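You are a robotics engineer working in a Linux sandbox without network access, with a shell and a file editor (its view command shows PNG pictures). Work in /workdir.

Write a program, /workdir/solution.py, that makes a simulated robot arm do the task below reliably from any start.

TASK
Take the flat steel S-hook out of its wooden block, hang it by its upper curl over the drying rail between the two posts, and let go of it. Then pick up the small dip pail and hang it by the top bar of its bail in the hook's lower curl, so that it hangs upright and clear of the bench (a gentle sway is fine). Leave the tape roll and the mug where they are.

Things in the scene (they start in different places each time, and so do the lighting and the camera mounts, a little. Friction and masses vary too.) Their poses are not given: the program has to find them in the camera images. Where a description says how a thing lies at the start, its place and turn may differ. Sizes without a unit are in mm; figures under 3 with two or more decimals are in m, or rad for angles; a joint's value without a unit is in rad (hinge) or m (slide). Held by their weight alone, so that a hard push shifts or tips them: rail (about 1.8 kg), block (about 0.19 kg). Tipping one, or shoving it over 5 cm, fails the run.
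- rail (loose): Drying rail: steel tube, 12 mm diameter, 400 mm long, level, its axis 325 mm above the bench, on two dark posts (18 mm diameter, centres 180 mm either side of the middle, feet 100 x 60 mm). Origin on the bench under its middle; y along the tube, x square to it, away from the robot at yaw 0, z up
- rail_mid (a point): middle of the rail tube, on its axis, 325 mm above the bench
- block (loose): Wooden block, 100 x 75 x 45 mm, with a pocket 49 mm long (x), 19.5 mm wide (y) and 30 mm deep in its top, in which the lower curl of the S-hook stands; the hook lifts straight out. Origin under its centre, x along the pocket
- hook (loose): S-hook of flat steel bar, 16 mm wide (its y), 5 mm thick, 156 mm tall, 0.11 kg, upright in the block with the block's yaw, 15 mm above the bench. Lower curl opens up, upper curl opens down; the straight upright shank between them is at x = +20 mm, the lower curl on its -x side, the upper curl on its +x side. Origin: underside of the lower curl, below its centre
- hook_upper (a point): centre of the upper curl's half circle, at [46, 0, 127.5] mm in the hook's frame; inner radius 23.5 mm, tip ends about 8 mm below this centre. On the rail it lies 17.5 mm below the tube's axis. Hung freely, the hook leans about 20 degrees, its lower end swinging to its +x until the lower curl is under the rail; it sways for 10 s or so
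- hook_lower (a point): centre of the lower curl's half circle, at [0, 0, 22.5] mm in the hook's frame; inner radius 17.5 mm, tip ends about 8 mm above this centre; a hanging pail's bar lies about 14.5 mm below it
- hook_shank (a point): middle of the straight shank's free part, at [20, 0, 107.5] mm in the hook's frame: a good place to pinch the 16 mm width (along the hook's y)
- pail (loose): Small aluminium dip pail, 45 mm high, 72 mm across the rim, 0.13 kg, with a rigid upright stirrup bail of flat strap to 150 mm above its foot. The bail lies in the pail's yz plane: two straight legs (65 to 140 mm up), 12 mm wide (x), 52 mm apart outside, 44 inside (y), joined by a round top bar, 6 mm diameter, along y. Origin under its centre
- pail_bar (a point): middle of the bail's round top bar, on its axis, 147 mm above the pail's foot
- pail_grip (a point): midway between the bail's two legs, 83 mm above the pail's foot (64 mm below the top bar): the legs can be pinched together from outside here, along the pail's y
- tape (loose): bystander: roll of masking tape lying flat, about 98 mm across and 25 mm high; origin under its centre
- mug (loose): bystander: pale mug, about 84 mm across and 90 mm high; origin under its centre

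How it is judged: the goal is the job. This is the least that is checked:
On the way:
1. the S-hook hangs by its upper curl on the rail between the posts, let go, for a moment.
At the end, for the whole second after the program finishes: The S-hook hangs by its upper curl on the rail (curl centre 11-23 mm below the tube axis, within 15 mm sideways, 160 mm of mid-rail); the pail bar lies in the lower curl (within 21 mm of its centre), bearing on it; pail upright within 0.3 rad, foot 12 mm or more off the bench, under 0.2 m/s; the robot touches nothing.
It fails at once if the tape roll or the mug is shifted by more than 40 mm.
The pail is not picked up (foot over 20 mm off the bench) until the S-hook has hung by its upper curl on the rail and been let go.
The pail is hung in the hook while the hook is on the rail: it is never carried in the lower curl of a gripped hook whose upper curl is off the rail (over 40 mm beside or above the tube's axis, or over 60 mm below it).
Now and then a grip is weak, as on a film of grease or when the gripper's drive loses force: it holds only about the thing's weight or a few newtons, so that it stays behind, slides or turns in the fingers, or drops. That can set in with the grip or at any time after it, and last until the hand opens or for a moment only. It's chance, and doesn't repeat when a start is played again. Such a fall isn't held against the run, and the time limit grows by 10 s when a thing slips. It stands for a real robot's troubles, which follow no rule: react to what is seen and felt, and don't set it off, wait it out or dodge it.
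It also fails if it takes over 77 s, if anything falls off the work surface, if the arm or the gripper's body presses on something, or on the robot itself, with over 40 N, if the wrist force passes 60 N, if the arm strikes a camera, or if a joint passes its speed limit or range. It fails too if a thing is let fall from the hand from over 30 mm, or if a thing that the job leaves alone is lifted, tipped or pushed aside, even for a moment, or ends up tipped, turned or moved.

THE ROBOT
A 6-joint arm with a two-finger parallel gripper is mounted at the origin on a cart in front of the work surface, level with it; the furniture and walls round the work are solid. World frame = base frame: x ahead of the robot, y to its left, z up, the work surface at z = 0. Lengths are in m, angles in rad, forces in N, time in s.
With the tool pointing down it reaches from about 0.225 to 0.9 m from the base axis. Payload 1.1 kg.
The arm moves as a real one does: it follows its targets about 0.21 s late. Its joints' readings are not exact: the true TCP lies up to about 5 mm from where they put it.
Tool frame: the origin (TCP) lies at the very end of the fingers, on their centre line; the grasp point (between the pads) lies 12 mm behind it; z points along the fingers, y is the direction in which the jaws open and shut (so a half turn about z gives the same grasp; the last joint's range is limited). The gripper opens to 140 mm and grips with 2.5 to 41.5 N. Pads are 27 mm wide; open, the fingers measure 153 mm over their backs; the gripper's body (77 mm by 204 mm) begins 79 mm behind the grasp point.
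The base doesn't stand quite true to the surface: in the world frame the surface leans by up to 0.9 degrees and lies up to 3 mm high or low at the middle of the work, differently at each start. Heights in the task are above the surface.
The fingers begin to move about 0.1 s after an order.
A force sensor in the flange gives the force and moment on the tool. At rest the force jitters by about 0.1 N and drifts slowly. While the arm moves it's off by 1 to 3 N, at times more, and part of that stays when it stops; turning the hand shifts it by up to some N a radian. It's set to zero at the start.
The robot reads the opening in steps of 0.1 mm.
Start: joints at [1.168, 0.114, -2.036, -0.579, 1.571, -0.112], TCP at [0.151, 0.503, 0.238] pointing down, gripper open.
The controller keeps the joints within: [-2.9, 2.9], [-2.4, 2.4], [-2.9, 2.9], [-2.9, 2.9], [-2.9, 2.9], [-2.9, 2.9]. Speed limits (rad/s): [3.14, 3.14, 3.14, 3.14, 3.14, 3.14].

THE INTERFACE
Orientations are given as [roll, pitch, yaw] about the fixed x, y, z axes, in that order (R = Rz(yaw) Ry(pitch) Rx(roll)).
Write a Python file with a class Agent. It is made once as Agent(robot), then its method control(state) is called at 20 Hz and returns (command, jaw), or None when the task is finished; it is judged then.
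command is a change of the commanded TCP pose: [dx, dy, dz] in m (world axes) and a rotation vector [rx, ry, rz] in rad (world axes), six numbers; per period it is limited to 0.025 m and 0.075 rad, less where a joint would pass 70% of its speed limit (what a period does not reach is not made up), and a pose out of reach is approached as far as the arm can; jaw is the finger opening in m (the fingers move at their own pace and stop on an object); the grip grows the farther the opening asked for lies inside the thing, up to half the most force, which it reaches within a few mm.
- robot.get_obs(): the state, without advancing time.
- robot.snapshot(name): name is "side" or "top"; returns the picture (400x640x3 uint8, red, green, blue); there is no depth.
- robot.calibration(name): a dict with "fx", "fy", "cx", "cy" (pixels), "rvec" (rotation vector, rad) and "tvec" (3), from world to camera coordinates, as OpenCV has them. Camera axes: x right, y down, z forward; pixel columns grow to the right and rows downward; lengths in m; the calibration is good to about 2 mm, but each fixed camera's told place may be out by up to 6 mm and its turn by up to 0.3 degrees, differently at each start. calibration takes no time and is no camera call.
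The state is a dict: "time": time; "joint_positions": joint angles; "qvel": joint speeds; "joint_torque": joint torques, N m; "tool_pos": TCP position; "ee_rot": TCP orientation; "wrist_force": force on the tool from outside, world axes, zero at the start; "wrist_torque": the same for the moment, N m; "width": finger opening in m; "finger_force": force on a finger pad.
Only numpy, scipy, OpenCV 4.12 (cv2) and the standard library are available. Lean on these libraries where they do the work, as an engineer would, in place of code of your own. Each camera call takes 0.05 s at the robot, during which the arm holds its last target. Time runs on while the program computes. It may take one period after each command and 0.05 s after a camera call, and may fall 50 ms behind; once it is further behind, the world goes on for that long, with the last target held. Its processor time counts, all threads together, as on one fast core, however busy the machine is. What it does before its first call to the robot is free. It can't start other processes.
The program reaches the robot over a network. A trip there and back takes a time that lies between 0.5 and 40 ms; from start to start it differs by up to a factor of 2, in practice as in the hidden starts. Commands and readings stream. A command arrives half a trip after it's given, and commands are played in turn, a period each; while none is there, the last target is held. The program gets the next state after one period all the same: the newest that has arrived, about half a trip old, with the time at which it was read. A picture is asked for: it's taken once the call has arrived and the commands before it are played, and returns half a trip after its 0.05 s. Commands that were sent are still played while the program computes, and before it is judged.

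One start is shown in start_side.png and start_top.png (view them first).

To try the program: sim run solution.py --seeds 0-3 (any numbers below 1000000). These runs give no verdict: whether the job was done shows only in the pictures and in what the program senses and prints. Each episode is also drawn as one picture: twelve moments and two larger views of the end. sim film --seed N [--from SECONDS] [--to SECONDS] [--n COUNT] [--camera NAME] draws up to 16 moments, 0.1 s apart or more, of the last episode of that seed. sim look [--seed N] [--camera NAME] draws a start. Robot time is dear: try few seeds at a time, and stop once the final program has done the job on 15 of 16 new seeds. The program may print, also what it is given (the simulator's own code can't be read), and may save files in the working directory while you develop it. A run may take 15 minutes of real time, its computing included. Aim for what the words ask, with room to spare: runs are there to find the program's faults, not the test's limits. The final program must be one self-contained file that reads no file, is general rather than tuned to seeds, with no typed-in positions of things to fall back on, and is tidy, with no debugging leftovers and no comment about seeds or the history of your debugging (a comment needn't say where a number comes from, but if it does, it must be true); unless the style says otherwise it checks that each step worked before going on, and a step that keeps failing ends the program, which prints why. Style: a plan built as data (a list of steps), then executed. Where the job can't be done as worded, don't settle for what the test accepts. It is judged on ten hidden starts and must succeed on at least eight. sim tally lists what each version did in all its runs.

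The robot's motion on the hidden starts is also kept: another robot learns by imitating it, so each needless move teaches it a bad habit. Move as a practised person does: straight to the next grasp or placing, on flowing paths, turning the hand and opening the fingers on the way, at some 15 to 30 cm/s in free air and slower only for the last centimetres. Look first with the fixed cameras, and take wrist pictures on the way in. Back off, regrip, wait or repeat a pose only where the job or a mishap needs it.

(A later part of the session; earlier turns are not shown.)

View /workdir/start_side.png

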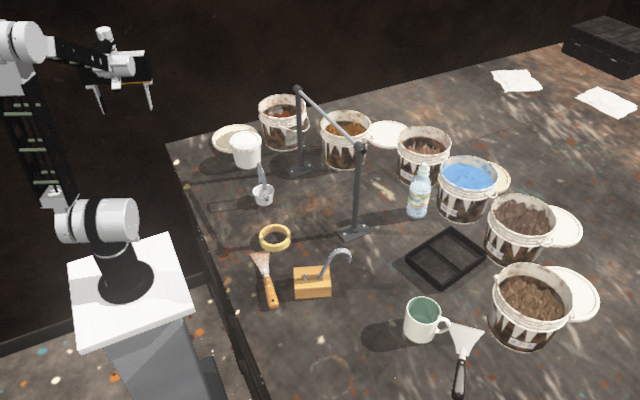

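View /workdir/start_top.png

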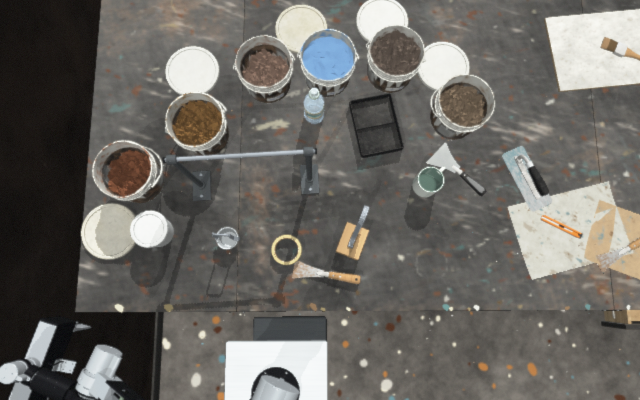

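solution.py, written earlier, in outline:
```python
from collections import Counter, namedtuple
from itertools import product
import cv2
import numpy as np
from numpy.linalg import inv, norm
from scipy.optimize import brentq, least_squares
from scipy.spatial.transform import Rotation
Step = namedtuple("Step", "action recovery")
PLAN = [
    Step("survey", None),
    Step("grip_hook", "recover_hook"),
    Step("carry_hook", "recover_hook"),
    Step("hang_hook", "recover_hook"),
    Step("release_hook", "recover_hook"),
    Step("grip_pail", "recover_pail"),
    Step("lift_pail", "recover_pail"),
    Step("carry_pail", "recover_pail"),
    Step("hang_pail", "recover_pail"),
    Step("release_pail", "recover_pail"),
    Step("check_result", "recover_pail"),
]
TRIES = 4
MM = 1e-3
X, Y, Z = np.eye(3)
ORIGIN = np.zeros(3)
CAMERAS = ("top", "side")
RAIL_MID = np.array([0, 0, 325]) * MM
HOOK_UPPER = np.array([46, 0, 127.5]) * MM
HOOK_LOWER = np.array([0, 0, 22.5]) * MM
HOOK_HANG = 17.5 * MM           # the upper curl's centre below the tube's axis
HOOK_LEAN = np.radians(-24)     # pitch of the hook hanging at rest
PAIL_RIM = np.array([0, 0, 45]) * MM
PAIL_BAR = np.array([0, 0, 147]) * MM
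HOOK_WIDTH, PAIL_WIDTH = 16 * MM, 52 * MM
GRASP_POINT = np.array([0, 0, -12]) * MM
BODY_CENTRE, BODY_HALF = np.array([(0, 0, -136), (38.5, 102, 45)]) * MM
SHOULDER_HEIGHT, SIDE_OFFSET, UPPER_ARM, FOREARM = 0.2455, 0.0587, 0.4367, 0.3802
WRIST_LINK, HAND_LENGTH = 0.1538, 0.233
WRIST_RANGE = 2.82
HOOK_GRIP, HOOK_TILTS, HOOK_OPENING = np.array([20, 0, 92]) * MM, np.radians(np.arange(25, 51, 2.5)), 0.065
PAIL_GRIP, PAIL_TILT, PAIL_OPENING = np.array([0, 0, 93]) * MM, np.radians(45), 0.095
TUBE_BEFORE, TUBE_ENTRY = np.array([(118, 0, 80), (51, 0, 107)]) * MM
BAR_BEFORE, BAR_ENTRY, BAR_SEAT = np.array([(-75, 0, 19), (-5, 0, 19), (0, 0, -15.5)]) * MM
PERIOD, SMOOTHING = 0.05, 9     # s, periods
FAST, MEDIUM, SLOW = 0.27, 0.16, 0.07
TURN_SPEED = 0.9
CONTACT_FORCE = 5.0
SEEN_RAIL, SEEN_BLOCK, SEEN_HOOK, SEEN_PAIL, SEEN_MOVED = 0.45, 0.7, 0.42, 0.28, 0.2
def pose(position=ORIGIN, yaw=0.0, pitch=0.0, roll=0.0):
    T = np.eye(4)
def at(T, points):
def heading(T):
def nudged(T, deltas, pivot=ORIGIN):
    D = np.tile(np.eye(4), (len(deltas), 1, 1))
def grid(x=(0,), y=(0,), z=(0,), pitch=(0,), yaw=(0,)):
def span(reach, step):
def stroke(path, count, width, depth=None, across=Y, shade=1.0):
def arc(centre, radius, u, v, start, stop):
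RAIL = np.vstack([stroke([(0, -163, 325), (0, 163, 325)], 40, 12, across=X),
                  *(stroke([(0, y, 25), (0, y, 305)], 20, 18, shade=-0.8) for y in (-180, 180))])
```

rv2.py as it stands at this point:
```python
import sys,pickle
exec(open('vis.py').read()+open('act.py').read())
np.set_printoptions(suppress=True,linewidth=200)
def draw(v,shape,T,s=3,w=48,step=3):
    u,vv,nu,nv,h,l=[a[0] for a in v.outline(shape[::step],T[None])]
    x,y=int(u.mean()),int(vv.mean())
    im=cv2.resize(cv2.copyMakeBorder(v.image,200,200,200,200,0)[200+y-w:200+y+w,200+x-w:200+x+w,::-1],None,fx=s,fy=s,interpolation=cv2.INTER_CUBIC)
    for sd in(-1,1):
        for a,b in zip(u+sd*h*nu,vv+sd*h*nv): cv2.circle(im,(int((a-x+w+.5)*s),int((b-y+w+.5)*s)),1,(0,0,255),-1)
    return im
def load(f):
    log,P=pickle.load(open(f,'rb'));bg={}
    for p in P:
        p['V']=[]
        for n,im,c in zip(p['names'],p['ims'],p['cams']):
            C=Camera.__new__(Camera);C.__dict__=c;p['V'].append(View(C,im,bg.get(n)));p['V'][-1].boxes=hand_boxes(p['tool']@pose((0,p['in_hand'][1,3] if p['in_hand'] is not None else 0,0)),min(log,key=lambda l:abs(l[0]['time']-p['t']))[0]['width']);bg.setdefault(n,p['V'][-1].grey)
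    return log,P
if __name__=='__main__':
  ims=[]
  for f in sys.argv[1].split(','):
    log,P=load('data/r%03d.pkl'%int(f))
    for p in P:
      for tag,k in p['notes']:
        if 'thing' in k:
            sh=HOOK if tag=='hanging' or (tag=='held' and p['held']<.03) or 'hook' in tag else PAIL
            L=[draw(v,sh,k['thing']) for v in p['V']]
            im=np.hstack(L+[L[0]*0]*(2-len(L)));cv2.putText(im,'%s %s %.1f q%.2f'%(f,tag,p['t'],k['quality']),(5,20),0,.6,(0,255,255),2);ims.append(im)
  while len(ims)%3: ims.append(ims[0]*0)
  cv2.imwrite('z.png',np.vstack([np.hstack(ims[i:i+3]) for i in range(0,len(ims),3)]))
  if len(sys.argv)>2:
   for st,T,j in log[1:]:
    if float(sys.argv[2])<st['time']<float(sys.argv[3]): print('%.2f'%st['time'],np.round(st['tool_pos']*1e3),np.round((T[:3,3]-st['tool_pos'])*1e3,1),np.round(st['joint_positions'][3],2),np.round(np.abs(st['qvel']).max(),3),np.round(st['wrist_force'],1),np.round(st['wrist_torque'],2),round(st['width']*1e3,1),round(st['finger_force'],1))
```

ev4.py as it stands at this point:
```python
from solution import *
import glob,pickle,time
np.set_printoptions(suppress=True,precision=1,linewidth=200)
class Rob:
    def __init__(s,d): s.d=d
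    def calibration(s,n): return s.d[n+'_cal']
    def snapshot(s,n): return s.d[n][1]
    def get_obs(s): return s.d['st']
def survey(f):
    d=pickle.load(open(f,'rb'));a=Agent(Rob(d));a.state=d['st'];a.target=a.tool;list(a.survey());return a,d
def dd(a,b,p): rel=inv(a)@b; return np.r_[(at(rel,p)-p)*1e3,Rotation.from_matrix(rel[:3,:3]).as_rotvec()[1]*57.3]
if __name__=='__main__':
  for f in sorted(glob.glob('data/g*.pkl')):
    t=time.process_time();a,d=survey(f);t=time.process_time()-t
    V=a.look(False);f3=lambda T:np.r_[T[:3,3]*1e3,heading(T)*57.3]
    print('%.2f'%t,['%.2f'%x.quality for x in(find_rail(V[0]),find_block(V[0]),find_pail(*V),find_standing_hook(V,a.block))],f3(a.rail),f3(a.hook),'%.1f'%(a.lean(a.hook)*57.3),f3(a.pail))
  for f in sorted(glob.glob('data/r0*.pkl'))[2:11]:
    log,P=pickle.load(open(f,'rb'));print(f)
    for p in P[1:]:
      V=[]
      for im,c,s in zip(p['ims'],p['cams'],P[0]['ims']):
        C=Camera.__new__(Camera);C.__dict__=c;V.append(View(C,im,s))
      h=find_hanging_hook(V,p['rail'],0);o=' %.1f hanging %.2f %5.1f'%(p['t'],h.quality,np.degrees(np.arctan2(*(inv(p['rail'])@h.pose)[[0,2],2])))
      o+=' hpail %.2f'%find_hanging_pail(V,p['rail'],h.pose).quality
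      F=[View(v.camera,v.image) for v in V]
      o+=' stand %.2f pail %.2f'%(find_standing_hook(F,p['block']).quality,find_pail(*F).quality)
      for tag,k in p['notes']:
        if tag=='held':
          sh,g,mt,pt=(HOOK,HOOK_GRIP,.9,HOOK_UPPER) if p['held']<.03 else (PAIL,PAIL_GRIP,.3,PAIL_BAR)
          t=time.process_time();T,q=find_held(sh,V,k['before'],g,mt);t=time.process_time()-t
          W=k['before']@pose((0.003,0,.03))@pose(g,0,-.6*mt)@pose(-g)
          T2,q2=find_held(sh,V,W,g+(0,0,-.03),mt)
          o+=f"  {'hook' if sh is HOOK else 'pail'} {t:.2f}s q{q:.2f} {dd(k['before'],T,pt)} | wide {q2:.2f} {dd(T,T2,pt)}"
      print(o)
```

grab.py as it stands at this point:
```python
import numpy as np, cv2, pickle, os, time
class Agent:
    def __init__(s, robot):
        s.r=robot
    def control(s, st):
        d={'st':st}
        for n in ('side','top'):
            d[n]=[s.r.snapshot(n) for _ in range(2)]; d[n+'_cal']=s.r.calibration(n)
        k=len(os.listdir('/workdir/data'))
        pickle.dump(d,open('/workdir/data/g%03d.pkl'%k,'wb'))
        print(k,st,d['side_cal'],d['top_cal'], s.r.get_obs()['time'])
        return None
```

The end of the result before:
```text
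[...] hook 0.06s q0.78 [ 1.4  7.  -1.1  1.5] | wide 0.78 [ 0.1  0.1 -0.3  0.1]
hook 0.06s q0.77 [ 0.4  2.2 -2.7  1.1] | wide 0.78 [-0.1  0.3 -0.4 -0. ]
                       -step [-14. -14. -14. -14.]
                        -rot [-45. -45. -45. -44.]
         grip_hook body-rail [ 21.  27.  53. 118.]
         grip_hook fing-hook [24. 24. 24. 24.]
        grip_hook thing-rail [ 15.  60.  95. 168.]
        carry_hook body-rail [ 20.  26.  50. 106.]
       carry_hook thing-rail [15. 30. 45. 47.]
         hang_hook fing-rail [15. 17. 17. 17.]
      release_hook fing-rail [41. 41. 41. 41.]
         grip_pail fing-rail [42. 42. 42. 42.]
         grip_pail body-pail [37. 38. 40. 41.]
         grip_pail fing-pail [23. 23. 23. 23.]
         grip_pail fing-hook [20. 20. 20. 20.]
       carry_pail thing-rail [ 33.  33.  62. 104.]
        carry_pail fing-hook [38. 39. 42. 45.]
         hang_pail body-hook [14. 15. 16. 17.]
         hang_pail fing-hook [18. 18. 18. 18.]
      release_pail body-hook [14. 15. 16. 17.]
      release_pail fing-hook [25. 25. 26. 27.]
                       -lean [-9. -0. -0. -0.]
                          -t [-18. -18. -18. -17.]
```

```bash
cd /workdir; cat > devtail.py <<'E'

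import pickle, os
np.set_printoptions(suppress=True,precision=1,linewidth=200)
Base=Agent; ME=[]
def wrap(name,shape=None):
    f=globals()[name]
    def g(*a,**k):
        r=f(*a,**k); s=ME[0]; sh=a[0] if shape is None else shape
        s.pics[-1]['notes'].append((name,sh,r.pose,r.quality)); o=''
        if name=='find_held':
            rel=inv(a[2])@r.pose; p=np.array([.01,0,.13]); o='%s %.1f'%((at(rel,p)-p)*1e3,Rotation.from_matrix(rel[:3,:3]).as_rotvec()[1]*57.3)
            o+=' curl %s lean %.1f'%((at(inv(s.rail)@r.pose,HOOK_UPPER)-RAIL_MID)*1e3,s.lean(r.pose)*57.3) if sh is HOOK else ' bar %s'%(s.bar_offset(r.pose,s.hook)*1e3)
        elif name=='find_hanging_hook': o='curl %s lean %.1f'%((at(inv(s.rail)@r.pose,HOOK_UPPER)-RAIL_MID)*1e3,s.lean(r.pose)*57.3)
        elif name=='find_hanging_pail': o='bar %s tilt %.1f'%(s.bar_offset(r.pose,a[2])*1e3,np.degrees(np.arccos(r.pose[2,2])))
        print('%.1f'%s.state['time'],name[5:],'q%.2f'%r.quality,o)
        return r
    globals()[name]=g
wrap('find_held');wrap('find_hanging_hook',HOOK);wrap('find_hanging_pail',PAIL);wrap('find_standing_hook',HOOK)
class Agent(Base):
    def __init__(s,robot):
        super().__init__(robot); s.log=[]; s.pics=[]; ME[:]=[s]
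    def control(s,st):
        s.log.append((st,s.target,s.jaw))
        c=super().control(st)
        if c is None:
            fn='/workdir/data/s%d.pkl'%(int(s.pics[0]['ims'][0].sum())%10000); print(fn,'weak samples',sum(1 for a,_,j in s.log if j==0 and 0<a['finger_force']<18))
            pickle.dump((s.log,s.pics),open(fn,'wb'))
        return c if c is None else s.tamper(c)
    def tamper(s,c): return c
    def look(s,*a,**k):
        V=super().look(*a,**k)
        s.pics.append(dict(t=s.state['time'],tool=s.tool,ims=[v.image for v in V],cams=[v.camera.__dict__ for v in V],notes=[],in_hand=s.in_hand,rail=s.rail,block=s.block,hook=s.hook,pail=s.pail,held=s.held_width))
        return V
E
cat solution.py devtail.py > dev.py; sim run dev.py --seeds 20-27 | grep -v -e drawn -e printed
```

```text
seed 20: ran (21.18 s, 0.49 s of it while the program computed)
  peaks (forces smoothed over 0.04 s; joint_speed as a share of its limit): {'wrist_N': 5.61, 'joint_speed': 0.36}
    0.2 standing_hook q0.96 
    8.6 held q1.04 [-5.   0.9 -8.3] 0.3 curl [-86.1   1.    5.7] lean -23.9
    10.4 held q0.81 [ 0.1  1.6 -1.9] -0.4 curl [  0.8   2.3 -18.3] lean -24.6
    10.9 hanging_hook q0.70 curl [  5.1  -3.5 -25.1] lean -32.2
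    16.9 hanging_hook q1.05 curl [  5.3  -1.7 -26.1] lean -26.5
    16.9 held q0.43 [ 6.1 -6.  -3.7] 0.3 bar [-57.9  -5.7  18.5]
    18.4 held q0.31 [ 1.3  0.3 -3. ] 0.1 bar [  2.    0.9 -14.9]
    18.4 hanging_hook q0.78 curl [  5.3  -1.3 -25.6] lean -28.1
    19.8 hanging_hook q0.73 curl [  4.8  -2.8 -24.7] lean -26.4
    19.8 hanging_pail q0.47 bar [ -0.6  -0.1 -17.6] tilt 0.9
    Done at 19.9 s: the pail hangs in the hook on the rail.
    /workdir/data/s6893.pkl weak samples 2
seed 21: ran (20.27 s, 0.43 s of it while the program computed)
  peaks (forces smoothed over 0.04 s; joint_speed as a share of its limit): {'wrist_N': 2.02, 'joint_speed': 0.43}
    0.2 standing_hook q0.54 
    7.7 held q0.86 [ 1.6  6.1 -1.8] 1.5 curl [-82.6   6.2  13.4] lean -22.6
    9.4 held q0.54 [0.7 1.2 0.5] 0.7 curl [  0.4   2.  -16.8] lean -23.4
    9.9 hanging_hook q0.65 curl [  0.2  -0.3 -20.6] lean -26.3
    15.9 hanging_hook q0.80 curl [ -0.    0.4 -21.3] lean -25.4
    15.9 held q0.57 [ 0.2  1.5 -4.4] 1.4 bar [-72.9   1.7  16.6]
    17.5 held q0.35 [ 1.2  1.8 -1.8] 0.2 bar [  1.2   2.5 -16. ]
    17.5 hanging_hook q0.67 curl [ -0.1   0.8 -21.1] lean -25.4
    18.9 hanging_hook q0.70 curl [  0.2   1.8 -22.3] lean -25.1
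    18.9 hanging_pail q0.42 bar [  0.2  -3.1 -17.4] tilt 1.1
    Done at 19.0 s: the pail hangs in the hook on the rail.
    /workdir/data/s8244.pkl weak samples 2
seed 22: ran (20.76 s, 0.42 s of it while the program computed)
  peaks (forces smoothed over 0.04 s; joint_speed as a share of its limit): {'wrist_N': 2.41, 'joint_speed': 0.35}
    0.2 standing_hook q0.81 
    8.1 held q0.93 [3.4 2.1 0.4] 1.5 curl [-81.7   2.1  16.1] lean -22.6
    9.8 held q0.73 [-0.2  2.6 -1.8] -0.6 curl [  0.4   3.2 -18.5] lean -24.8
    10.3 hanging_hook q0.77 curl [  1.    2.9 -19.7] lean -26.4
    16.4 hanging_hook q0.92 curl [  0.9   2.9 -20. ] lean -25.9
    16.4 held q0.58 [ 0.8  1.6 -4.4] 0.7 bar [-73.4   3.5  15.7]
    18.0 held q0.34 [ 1.9  2.3 -2.1] -0.0 bar [  2.    3.  -16.3]
    18.0 hanging_hook q0.78 curl [  0.9   3.3 -20.2] lean -26.2
    19.4 hanging_hook q0.80 curl [  0.8   3.3 -20.1] lean -25.1
    19.4 hanging_pail q0.45 bar [  0.6  -2.7 -16.4] tilt 0.4
    Done at 19.4 s: the pail hangs in the hook on the rail.
    /workdir/data/s4219.pkl weak samples 2
seed 23: ran (20.47 s, 0.47 s of it while the program computed)
  peaks (forces smoothed over 0.04 s; joint_speed as a share of its limit): {'wrist_N': 2.16, 'joint_speed': 0.41}
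    0.2 standing_hook q1.05 
    7.6 held q0.84 [0.6 1.8 1.2] 0.9 curl [-84.9   2.   16. ] lean -23.2
    9.3 held q0.81 [0.7 0.6 0.5] 0.8 curl [  0.5   1.7 -16.4] lean -23.4
    9.8 hanging_hook q0.85 curl [  0.3   1.7 -17. ] lean -25.4
    15.9 hanging_hook q0.97 curl [  0.2   1.8 -17. ] lean -25.2
    15.9 held q0.53 [ -4.8   1.5 -10.5] -0.7 bar [-80.3   3.8   9.1]
    17.7 held q0.34 [ 1.7  3.1 -3. ] -0.2 bar [  1.7   3.9 -17.2]
    17.7 hanging_hook q0.81 curl [  0.3   2.  -17.6] lean -25.5
    19.1 hanging_hook q0.76 curl [ -0.4   1.9 -17.3] lean -24.9
    19.1 hanging_pail q0.55 bar [  0.2   1.7 -16.8] tilt 0.9
    Done at 19.2 s: the pail hangs in the hook on the rail.
    /workdir/data/s5639.pkl weak samples 6
seed 24: ran (20.79 s, 0.43 s of it while the program computed)
  peaks (forces smoothed over 0.04 s; joint_speed as a share of its limit): {'wrist_N': 3.37, 'joint_speed': 0.32}
    0.2 standing_hook q0.66 
    8.0 held q0.79 [ 0.4  7.7 -3.9] -1.1 curl [-83.3   7.5  12.4] lean -25.2
    9.7 held q0.64 [-1.3 -3.   2.6] 2.6 curl [ -1.6  -2.3 -15.8] lean -21.7
    10.2 hanging_hook q0.76 curl [  1.4   0.2 -18. ] lean -26.6
    16.5 hanging_hook q0.91 curl [  0.4  -0.2 -17.3] lean -25.2
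    16.5 held q0.57 [1.3 3.6 2.3] -0.4 bar [-70.2   5.7  21.1]
    18.1 held q0.43 [1.3 0.9 0. ] 0.2 bar [  1.5   1.5 -14. ]
    18.1 hanging_hook q0.76 curl [  0.8   0.2 -17.8] lean -25.3
    19.4 hanging_hook q0.74 curl [  0.7   0.1 -17.6] lean -24.5
    19.4 hanging_pail q0.50 bar [  1.2   0.1 -16.2] tilt 0.6
    Done at 19.5 s: the pail hangs in the hook on the rail.
    /workdir/data/s1358.pkl weak samples 1
seed 25: ran (20.86 s, 0.47 s of it while the program computed)
  peaks (forces smoothed over 0.04 s; joint_speed as a share of its limit): {'wrist_N': 1.89, 'joint_speed': 0.45}
    0.2 standing_hook q0.69 
    7.9 held q0.81 [0.8 4.4 2.8] 0.6 curl [-85.3   4.7  18. ] lean -23.5
    9.7 held q0.68 [ 0.   1.5 -0.8] -0.5 curl [  0.2   2.2 -17.3] lean -24.7
    10.2 hanging_hook q0.97 curl [  0.9   2.4 -20.2] lean -25.8
    16.4 hanging_hook q1.18 curl [  1.6   3.  -21.2] lean -25.0
    16.4 held q0.60 [-2.6  1.  -3.6] 0.7 bar [-76.8   3.   17.6]
    18.1 held q0.48 [ 1.2 -1.   0.1] 0.2 bar [  1.4  -0.3 -13.7]
    18.1 hanging_hook q0.91 curl [  0.9   1.6 -20.3] lean -25.4
    19.5 hanging_hook q0.89 curl [  0.3   1.7 -20.4] lean -24.6
    19.5 hanging_pail q0.65 bar [  1.3   3.7 -19.3] tilt 0.8
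    Done at 19.6 s: the pail hangs in the hook on the rail.
    /workdir/data/s3680.pkl weak samples 2
seed 26: ran (20.45 s, 0.51 s of it while the program computed)
  peaks (forces smoothed over 0.04 s; joint_speed as a share of its limit): {'wrist_N': 2.38, 'joint_speed': 0.31}
    0.2 standing_hook q0.63 
    8.2 held q0.72 [3.6 4.1 3.6] 1.2 curl [-83.    3.9  19.5] lean -23.0
    9.9 held q0.75 [ 0.5  1.6 -0.4] 0.1 curl [  0.6   2.3 -17. ] lean -24.1
    10.4 hanging_hook q0.84 curl [  0.6   2.7 -17.7] lean -24.8
    16.1 hanging_hook q1.01 curl [  0.4   2.6 -17.8] lean -25.2
    16.1 held q0.44 [-0.4  0.6  1.1] 0.8 bar [-76.2   2.4  21.2]
    17.7 held q0.32 [ 1.5  5.3 -1.4] -0.5 bar [  1.5   6.  -15.3]
    17.7 hanging_hook q0.86 curl [  0.8   2.9 -18.2] lean -25.2
    19.1 hanging_hook q0.86 curl [  0.7   2.6 -17.9] lean -24.1
    19.1 hanging_pail q0.49 bar [  2.    2.1 -16.3] tilt 0.5
    Done at 19.1 s: the pail hangs in the hook on the rail.
    /workdir/data/s8594.pkl weak samples 1
seed 27: ran (20.82 s, 0.48 s of it while the program computed)
  peaks (forces smoothed over 0.04 s; joint_speed as a share of its limit): {'wrist_N': 2.11, 'joint_speed': 0.4}
    0.2 standing_hook q0.76 
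    8.2 held q0.99 [-0.7  4.4 -3.3] 0.2 curl [-84.2   4.7  11.9] lean -24.0
    9.9 held q0.79 [0.4 0.8 0.8] -0.4 curl [ -0.1   1.6 -16. ] lean -24.5
    10.4 hanging_hook q0.77 curl [  0.1   1.6 -17.2] lean -25.9
    16.4 hanging_hook q1.00 curl [  0.1   1.9 -17.3] lean -25.3
    16.4 held q0.57 [-0.   0.4  0.4] 0.1 bar [-74.3   1.9  20.4]
    18.1 held q0.34 [ 1.6  1.8 -1.9] 0.3 bar [  1.7   2.6 -16. ]
    18.1 hanging_hook q0.84 curl [  0.1   1.9 -17.3] lean -25.3
    19.5 hanging_hook q0.86 curl [  0.1   1.9 -17.2] lean -24.9
    19.5 hanging_pail q0.46 bar [  1.4   2.3 -17.2] tilt 0.3
    Done at 19.5 s: the pail hangs in the hook on the rail.
    /workdir/data/s2986.pkl weak samples 2
8 run
```

```bash
cd /workdir; cat > rv3.py <<'E'
from solution import *
import sys,pickle
np.set_printoptions(suppress=True,linewidth=200,precision=1)
def draw(v,shape,T,s=3,w=48,step=3,c=None):
    u,vv,nu,nv,h,l=[a[0] for a in v.camera.outline(shape[::step],T[None])]
    x,y=(int(u.mean()),int(vv.mean())) if c is None else c
    im=cv2.resize(cv2.copyMakeBorder(v.image,200,200,200,200,0)[200+y-w:200+y+w,200+x-w:200+x+w,::-1],None,fx=s,fy=s,interpolation=cv2.INTER_CUBIC)
    for sd in(-1,1):
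        for a,b in zip(u+sd*h*nu,vv+sd*h*nv): cv2.circle(im,(int((a-x+w+.5)*s),int((b-y+w+.5)*s)),1,(0,0,255),-1)
    return im
def load(f):
    log,P=pickle.load(open('data/s%s.pkl'%f,'rb'))
    for p in P:
        p['V']=[]
        for im,c,s in zip(p['ims'],p['cams'],P[0]['ims']):
            C=Camera.__new__(Camera);C.__dict__=c;p['V'].append(View(C,im,None if p is P[0] else s))
    return log,P
if __name__=='__main__':
  ims=[]
  for f in sys.argv[1].split(','):
    log,P=load(f)
    for p in P:
      for tag,sh,T,q in p['notes'] or [('-',PAIL,p['tool']@pose((0,0,.1),0,np.pi),0)]:
            im=np.hstack([draw(v,sh,T) for v in p['V']]);cv2.putText(im,'%s %s %.1f q%.2f'%(f,tag[5:],p['t'],q),(5,20),0,.6,(0,255,255),2);ims.append(im)
  while len(ims)%3: ims.append(ims[0]*0)
  cv2.imwrite('z.png',np.vstack([np.hstack(ims[i:i+3]) for i in range(0,len(ims),3)]))
  if len(sys.argv)>2:
   for st,T,j in log[1:]:
    if float(sys.argv[2])<st['time']<float(sys.argv[3]): print('%.2f'%st['time'],np.round(st['tool_pos']*1e3),np.round((T[:3,3]-st['tool_pos'])*1e3,1),'%.2f %.3f'%(st['joint_positions'][3],np.abs(st['qvel']).max()),np.round(st['wrist_force'],1),np.round(st['wrist_torque']*100),round(st['width']*1e3,1),round(st['finger_force'],1))
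E
python3 rv3.py 6893 8.5 11.2; cat > t.py <<'E'
from rv3 import *
rows=[]
for f in (6893,8244):
    log,P=load(f);p=P[1];V=P[0]['V']
    rows.append(np.hstack([draw(v,RAIL,p['rail'],5,90,1) for v in V]))
cv2.imwrite('z2.png',np.vstack(rows))
E
python3 t.py
```

View /workdir/z.png

View /workdir/z2.png

```text
8.74 [551. -68. 297.] [-0.1 -0.4 -1.2] -2.66 0.004 [ 0.3 -3.3  2.3] [-14.  86.  -5.] 15.7 20.6
8.79 [551. -68. 297.] [ 0.6 -0.5 -1.1] -2.66 0.005 [ 0.4 -3.5  2.3] [-14.  85.  -4.] 15.7 20.6
8.84 [551. -68. 297.] [ 2.2 -0.5 -0.8] -2.66 0.007 [ 0.3 -3.5  2.4] [-13.  84.  -3.] 15.7 20.6
8.89 [551. -68. 297.] [ 5.1 -0.6 -0.4] -2.66 0.023 [ 0.1 -3.6  2.4] [-12.  87.  -3.] 15.7 20.6
8.94 [552. -68. 298.] [ 9.2 -0.6  0.1] -2.66 0.054 [-0.6 -3.3  2.7] [-13.  85.  -3.] 15.7 20.6
8.99 [553. -68. 298.] [13.9 -0.6  1.2] -2.65 0.113 [-0.3 -3.4  2.5] [-13.  88.  -1.] 15.7 20.6
9.04 [556. -68. 298.] [18.6 -0.6  2.3] -2.65 0.162 [-0.1 -3.2  2.2] [-14.  88.  -2.] 15.7 20.6
9.09 [560. -68. 298.] [22.7 -0.6  3.2] -2.64 0.226 [-0.1 -2.5  2. ] [-11.  88.  -3.] 15.7 20.6
9.14 [564. -68. 299.] [25.9 -0.5  3.9] -2.62 0.286 [-0.4 -3.5  1.8] [-12.  89.  -3.] 15.7 20.6
9.19 [570. -68. 300.] [27.9 -0.5  4.1] -2.61 0.332 [-0.2 -2.3  2.4] [-11.  87.  -4.] 15.7 20.6
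9.24 [576. -68. 301.] [29.  -0.6  3.8] -2.60 0.364 [ 0.7 -2.9  2.1] [-14.  85.  -1.] 15.7 20.6
9.29 [583. -68. 303.] [28.8 -0.6  3.1] -2.58 0.384 [ 0.4 -2.4  2.4] [-13.  85.  -4.] 15.7 20.6
9.34 [590. -68. 304.] [27.3 -0.6  1.6] -2.56 0.389 [-0.1 -3.2  2.9] [-13.  83.  -4.] 15.7 20.6
9.39 [597. -68. 305.] [24.6 -0.7 -0.6] -2.55 0.377 [-0.  -2.4  3.7] [-13.  83.  -4.] 15.7 20.6
9.44 [604. -68. 306.] [21.1 -0.7 -3.4] -2.54 0.350 [ 0.5 -2.8  2.5] [-13.  82.  -2.] 15.7 20.6
9.49 [610. -68. 306.] [17.2 -0.8 -6.4] -2.53 0.307 [ 0.6 -2.8  2.7] [-13.  81.  -2.] 15.7 20.6
9.54 [615. -68. 306.] [13.6 -0.9 -9.2] -2.52 0.255 [ 0.9 -3.9  3.2] [-13.  83.  -2.] 15.7 20.6
9.59 [619. -68. 305.] [ 10.8  -0.9 -11.3] -2.51 0.202 [ 0.3 -3.3  3.1] [-13.  81.  -1.] 15.7 20.6
9.64 [622. -68. 303.] [  8.7  -0.9 -12.6] -2.51 0.170 [ 0.2 -3.   2.7] [-14.  82.  -4.] 15.7 20.6
9.69 [625. -68. 300.] [  7.3  -0.8 -12.9] -2.51 0.184 [ 0.7 -3.3  3.6] [-13.  82.  -4.] 15.7 20.6
9.74 [627. -68. 297.] [  6.3  -0.7 -13. ] -2.51 0.193 [ 0.3 -2.7  3.3] [-14.  85.  -2.] 15.7 20.6
9.79 [629. -68. 294.] [  5.7  -0.7 -13. ] -2.52 0.196 [-0.5 -3.1  3.2] [-15.  86.  -4.] 15.7 20.6
9.84 [631. -68. 291.] [  5.1  -0.6 -12.5] -2.52 0.195 [-0.1 -2.7  3.2] [-13.  85.  -2.] 15.7 20.6
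9.89 [632. -68. 288.] [  4.4  -0.6 -11.5] -2.53 0.189 [ 0.2 -3.4  3. ] [-12.  86.  -5.] 15.7 20.6
9.94 [633. -68. 285.] [ 3.6 -0.6 -9.9] -2.54 0.175 [ 0.4 -2.8  2.9] [-15.  84.  -4.] 15.7 20.6
9.99 [634. -68. 282.] [ 2.8 -0.6 -7.9] -2.54 0.152 [ 0.4 -3.1  2.4] [-13.  87.  -2.] 15.7 20.6
10.04 [635. -68. 280.] [ 2.  -0.6 -6. ] -2.54 0.124 [ 0.7 -2.9  2.3] [-11.  87.  -3.] 15.7 20.6
10.09 [636. -68. 278.] [ 1.3 -0.6 -4.3] -2.55 0.095 [ 0.5 -3.2  2.4] [-14.  89.  -1.] 15.7 20.6
10.14 [637. -68. 277.] [ 0.7 -0.6 -3.1] -2.55 0.066 [ 0.1 -2.9  2.4] [-12.  86.  -2.] 15.7 20.6
10.19 [637. -68. 276.] [ 0.4 -0.6 -2.3] -2.55 0.041 [ 0.4 -2.5  2. ] [-11.  85.  -3.] 15.7 20.6
10.24 [637. -68. 276.] [ 0.2 -0.6 -1.9] -2.55 0.025 [ 0.5 -2.8  2.6] [-13.  87.  -1.] 15.7 20.6
10.52 [638. -68. 275.] [-0.2 -0.7 -1.5] -2.55 0.003 [ 0.3 -2.8  2.5] [-12.  86.  -4.] 15.7 20.6
10.57 [638. -68. 275.] [-0.2 -0.7 -1.4] -2.55 0.004 [ 0.3 -2.7  2.4] [-12.  86.  -2.] 15.7 20.6
10.62 [638. -68. 275.] [-0.3 -0.7 -1.5] -2.56 0.015 [ 0.2 -2.7  3.7] [-12.  65.  -1.] 19.2 0.0
10.67 [638. -68. 276.] [-0.3 -0.7 -1.7] -2.56 0.004 [ 0.2 -2.7  3.5] [-12.  66.  -3.] 27.5 0.0
10.72 [638. -68. 276.] [-0.3 -0.7 -1.8] -2.56 0.003 [ 0.3 -2.7  3.8] [-11.  65.  -3.] 37.6 0.0
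10.77 [638. -68. 276.] [-0.4 -0.7 -1.8] -2.56 0.002 [ 0.1 -2.7  3.8] [-11.  65.  -2.] 48.1 0.0
10.94 [638. -68. 275.] [-0.5 -0.7 -1.5] -2.56 0.002 [ 0.3 -2.6  3.8] [-13.  65.  -4.] 64.5 0.0
10.99 [638. -68. 275.] [-1.2 -0.7 -1.5] -2.56 0.001 [-0.  -2.8  3.5] [-12.  65.  -2.] 64.8 0.0
11.04 [638. -68. 275.] [-3.  -0.7 -1.5] -2.56 0.001 [-0.1 -2.7  3.6] [-12.  67.  -3.] 68.5 0.0
11.09 [638. -68. 275.] [-6.2 -0.7 -1.5] -2.56 0.011 [ 0.1 -3.   3.8] [-12.  65.  -3.] 76.9 0.0
11.14 [637. -68. 275.] [-10.4  -1.   -1.3] -2.56 0.055 [ 0.6 -2.8  3.7] [-14.  64.  -4.] 86.7 0.0
11.19 [636. -67. 275.] [-15.2  -1.6  -0.9] -2.56 0.111 [ 0.5 -3.   4. ] [-11.  64.  -1.] 92.2 0.0
```

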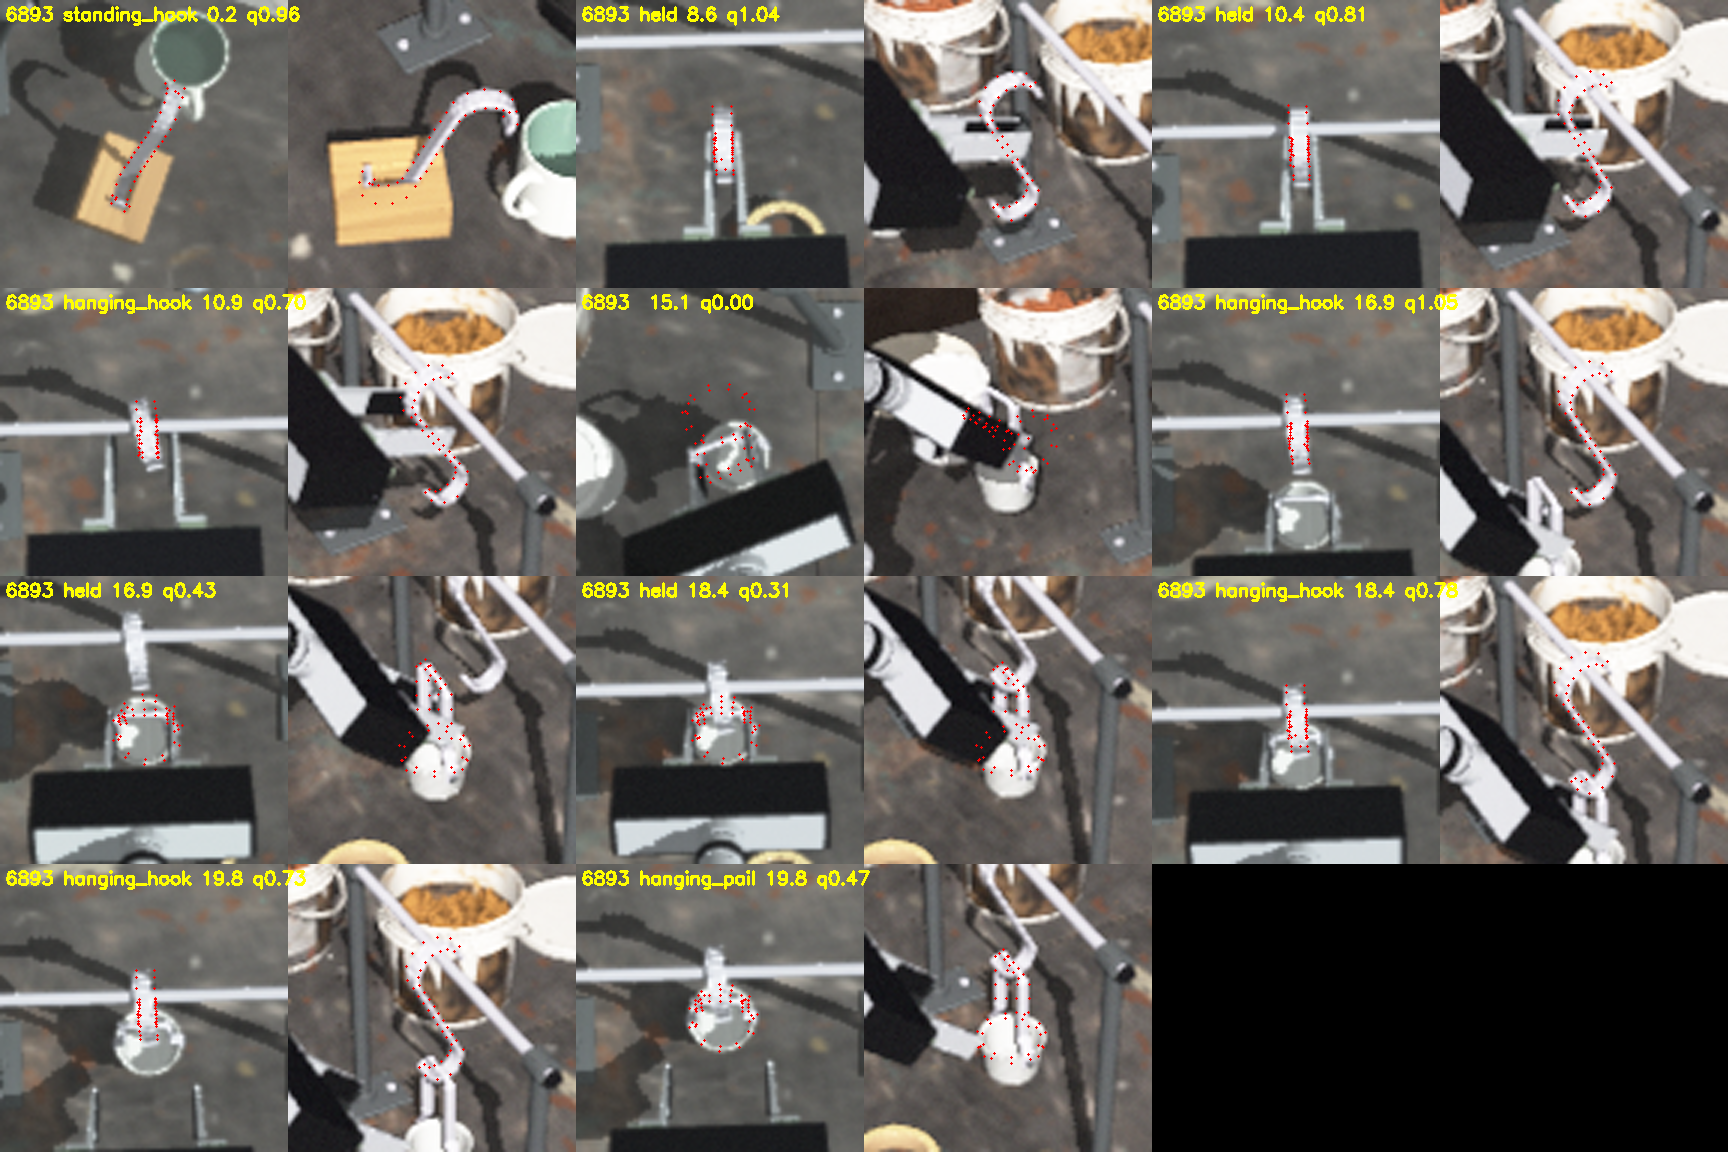

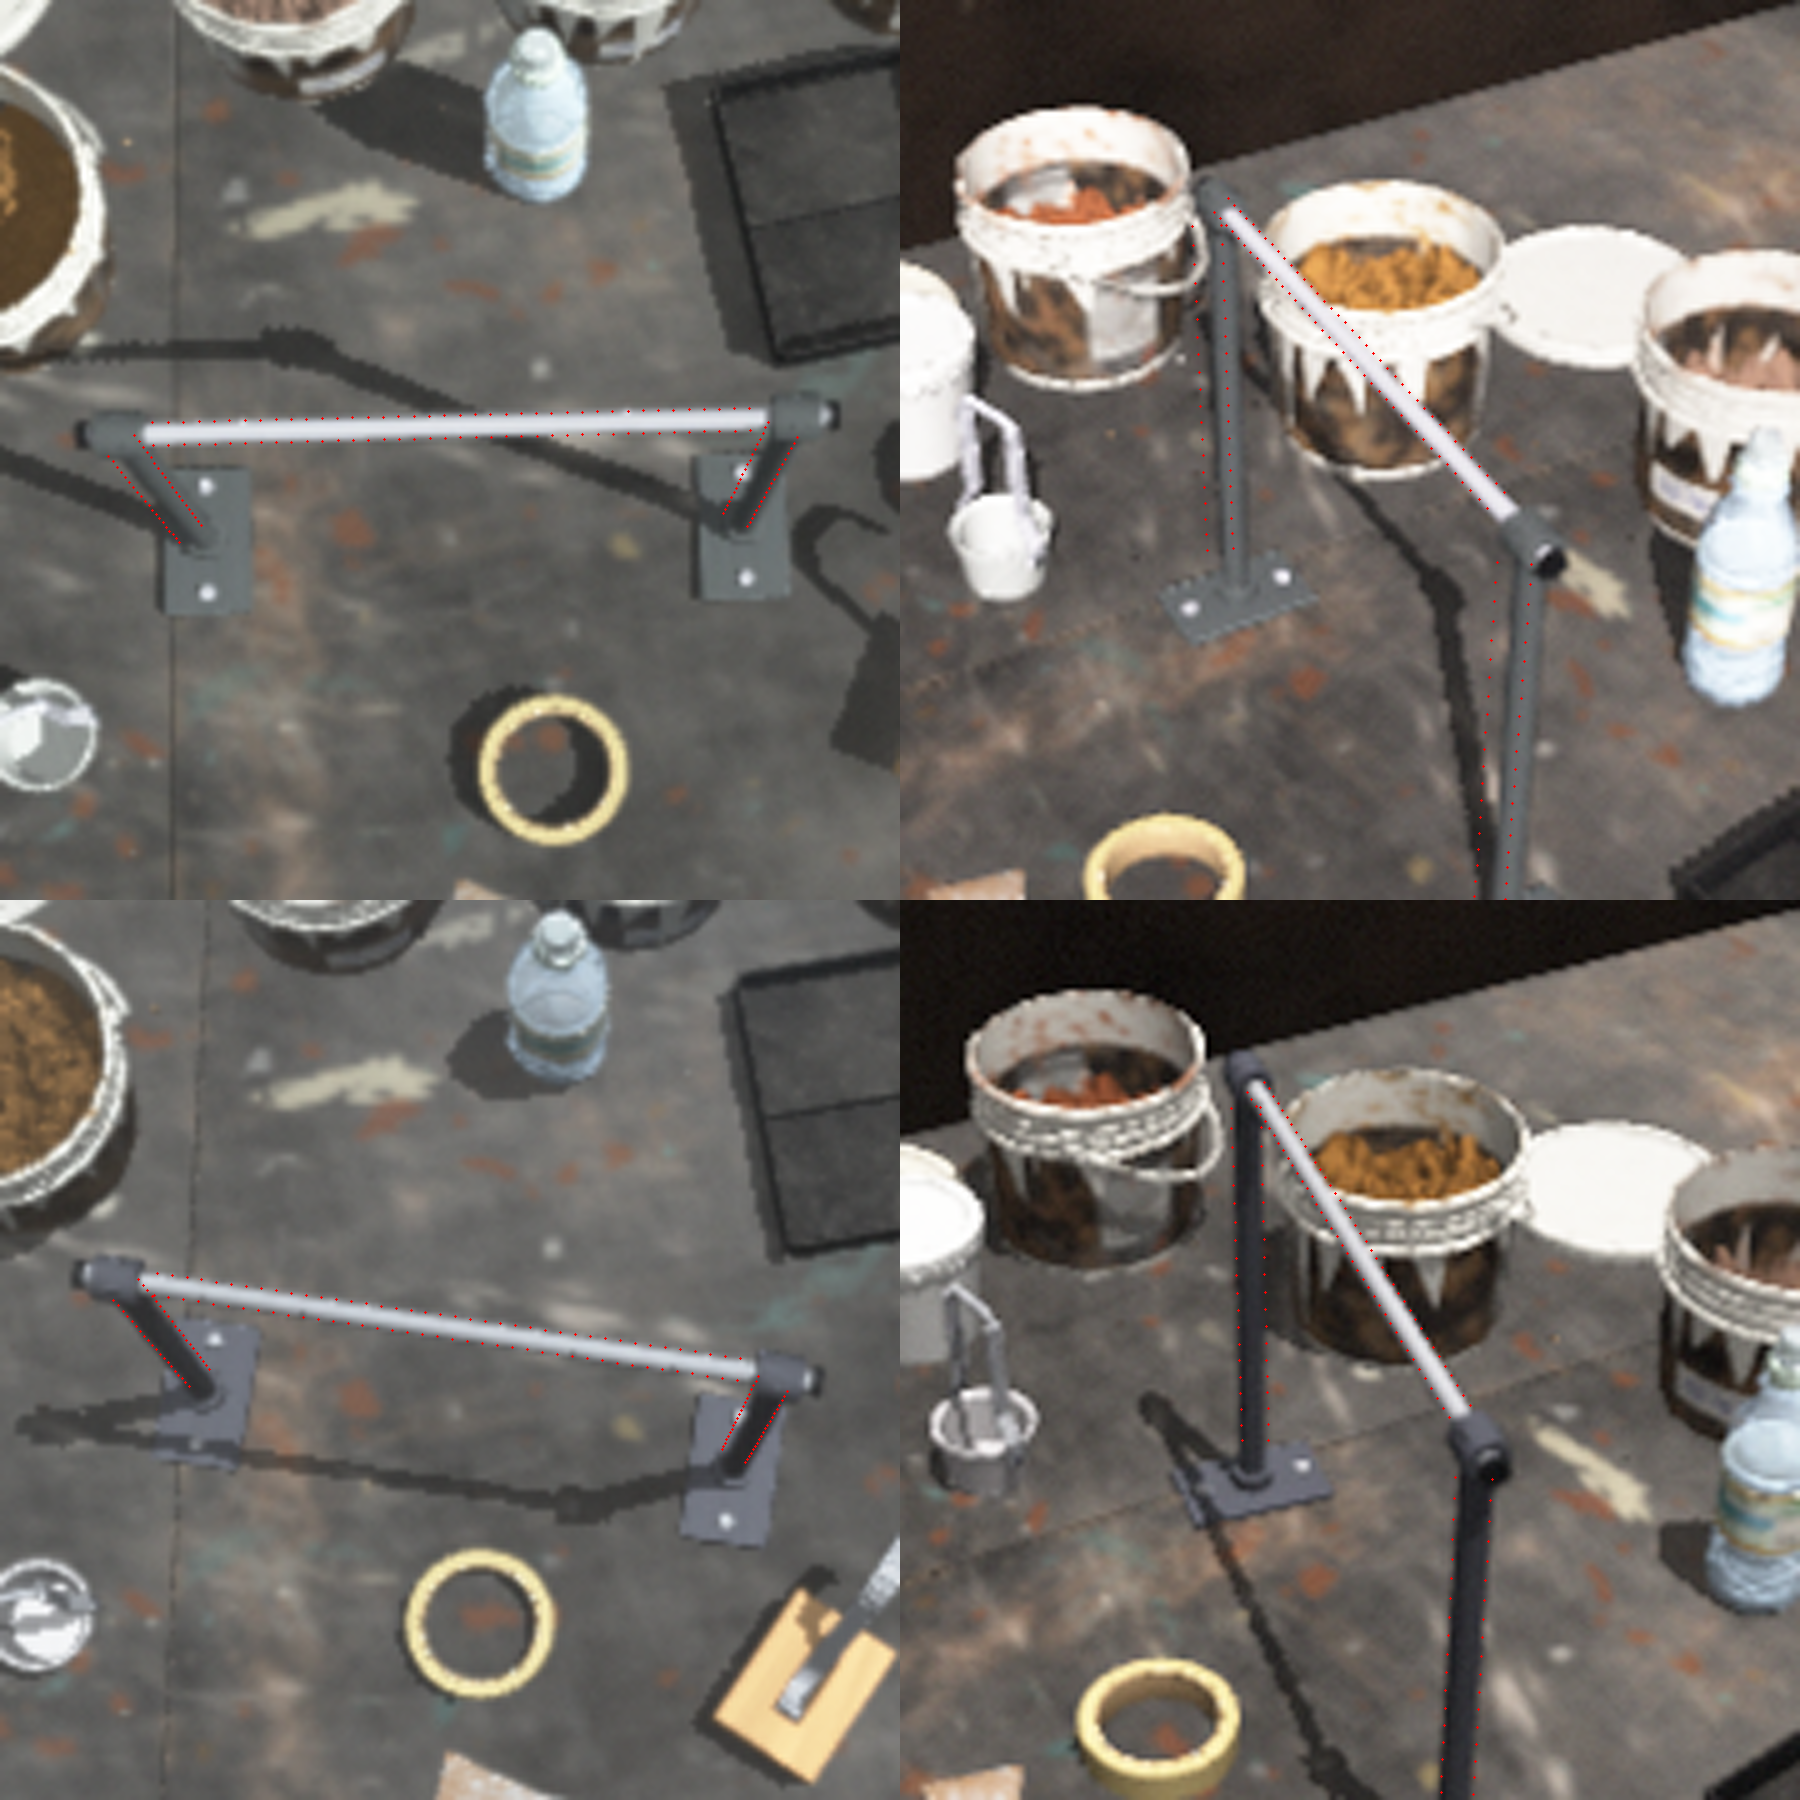

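```bash
cd /workdir; sed -i "s#k=len(os.listdir('/workdir/data'))#k=1000+int(d['top'][0].sum())%9000#" grab.py; sim run grab.py --seeds 100-123 | grep -c ' ran'; ls data/g* | wc -l
cat > t.py <<'E'
from ev4 import *
from rv3 import draw
acc=[]
for f in sorted(glob.glob('data/g*.pkl'))[:12]:
    a,d=survey(f);V=a.look(False);o=[]
    for v in V:
      r=fit(RAIL,[v],a.rail,on_bench(.002,.005)).pose
      for y in(-.18,.18):
        for x in(-.035,.035):
            c=v.camera.project(at(r,(x,y,.008)));x0,y0=np.round(c).astype(int);w=np.maximum(v.grey[y0-3:y0+4,x0-3:x0+4]-130,0)
            if w.sum()<50: o.append((np.nan,)*2);continue
            p=np.array([(w.sum(0)@np.arange(-3,4))/w.sum()+x0,(w.sum(1)@np.arange(-3,4))/w.sum()+y0])
            o.append(at(inv(r),v.camera.on_plane(p[None],.008+r[2,3]))[0,:2]*1e3)
    acc.append(o)
print(np.nanmedian(acc,0))
E
python3 t.py
```

```text
24
36
[[ -38.2 -179.9]
 [  34.4 -178.1]
 [ -38.2  180.2]
 [  33.5  181.2]
 [ -38.1 -181.5]
 [  33.8 -181.6]
 [ -37.5  180.2]
 [  33.4  179.7]]
```

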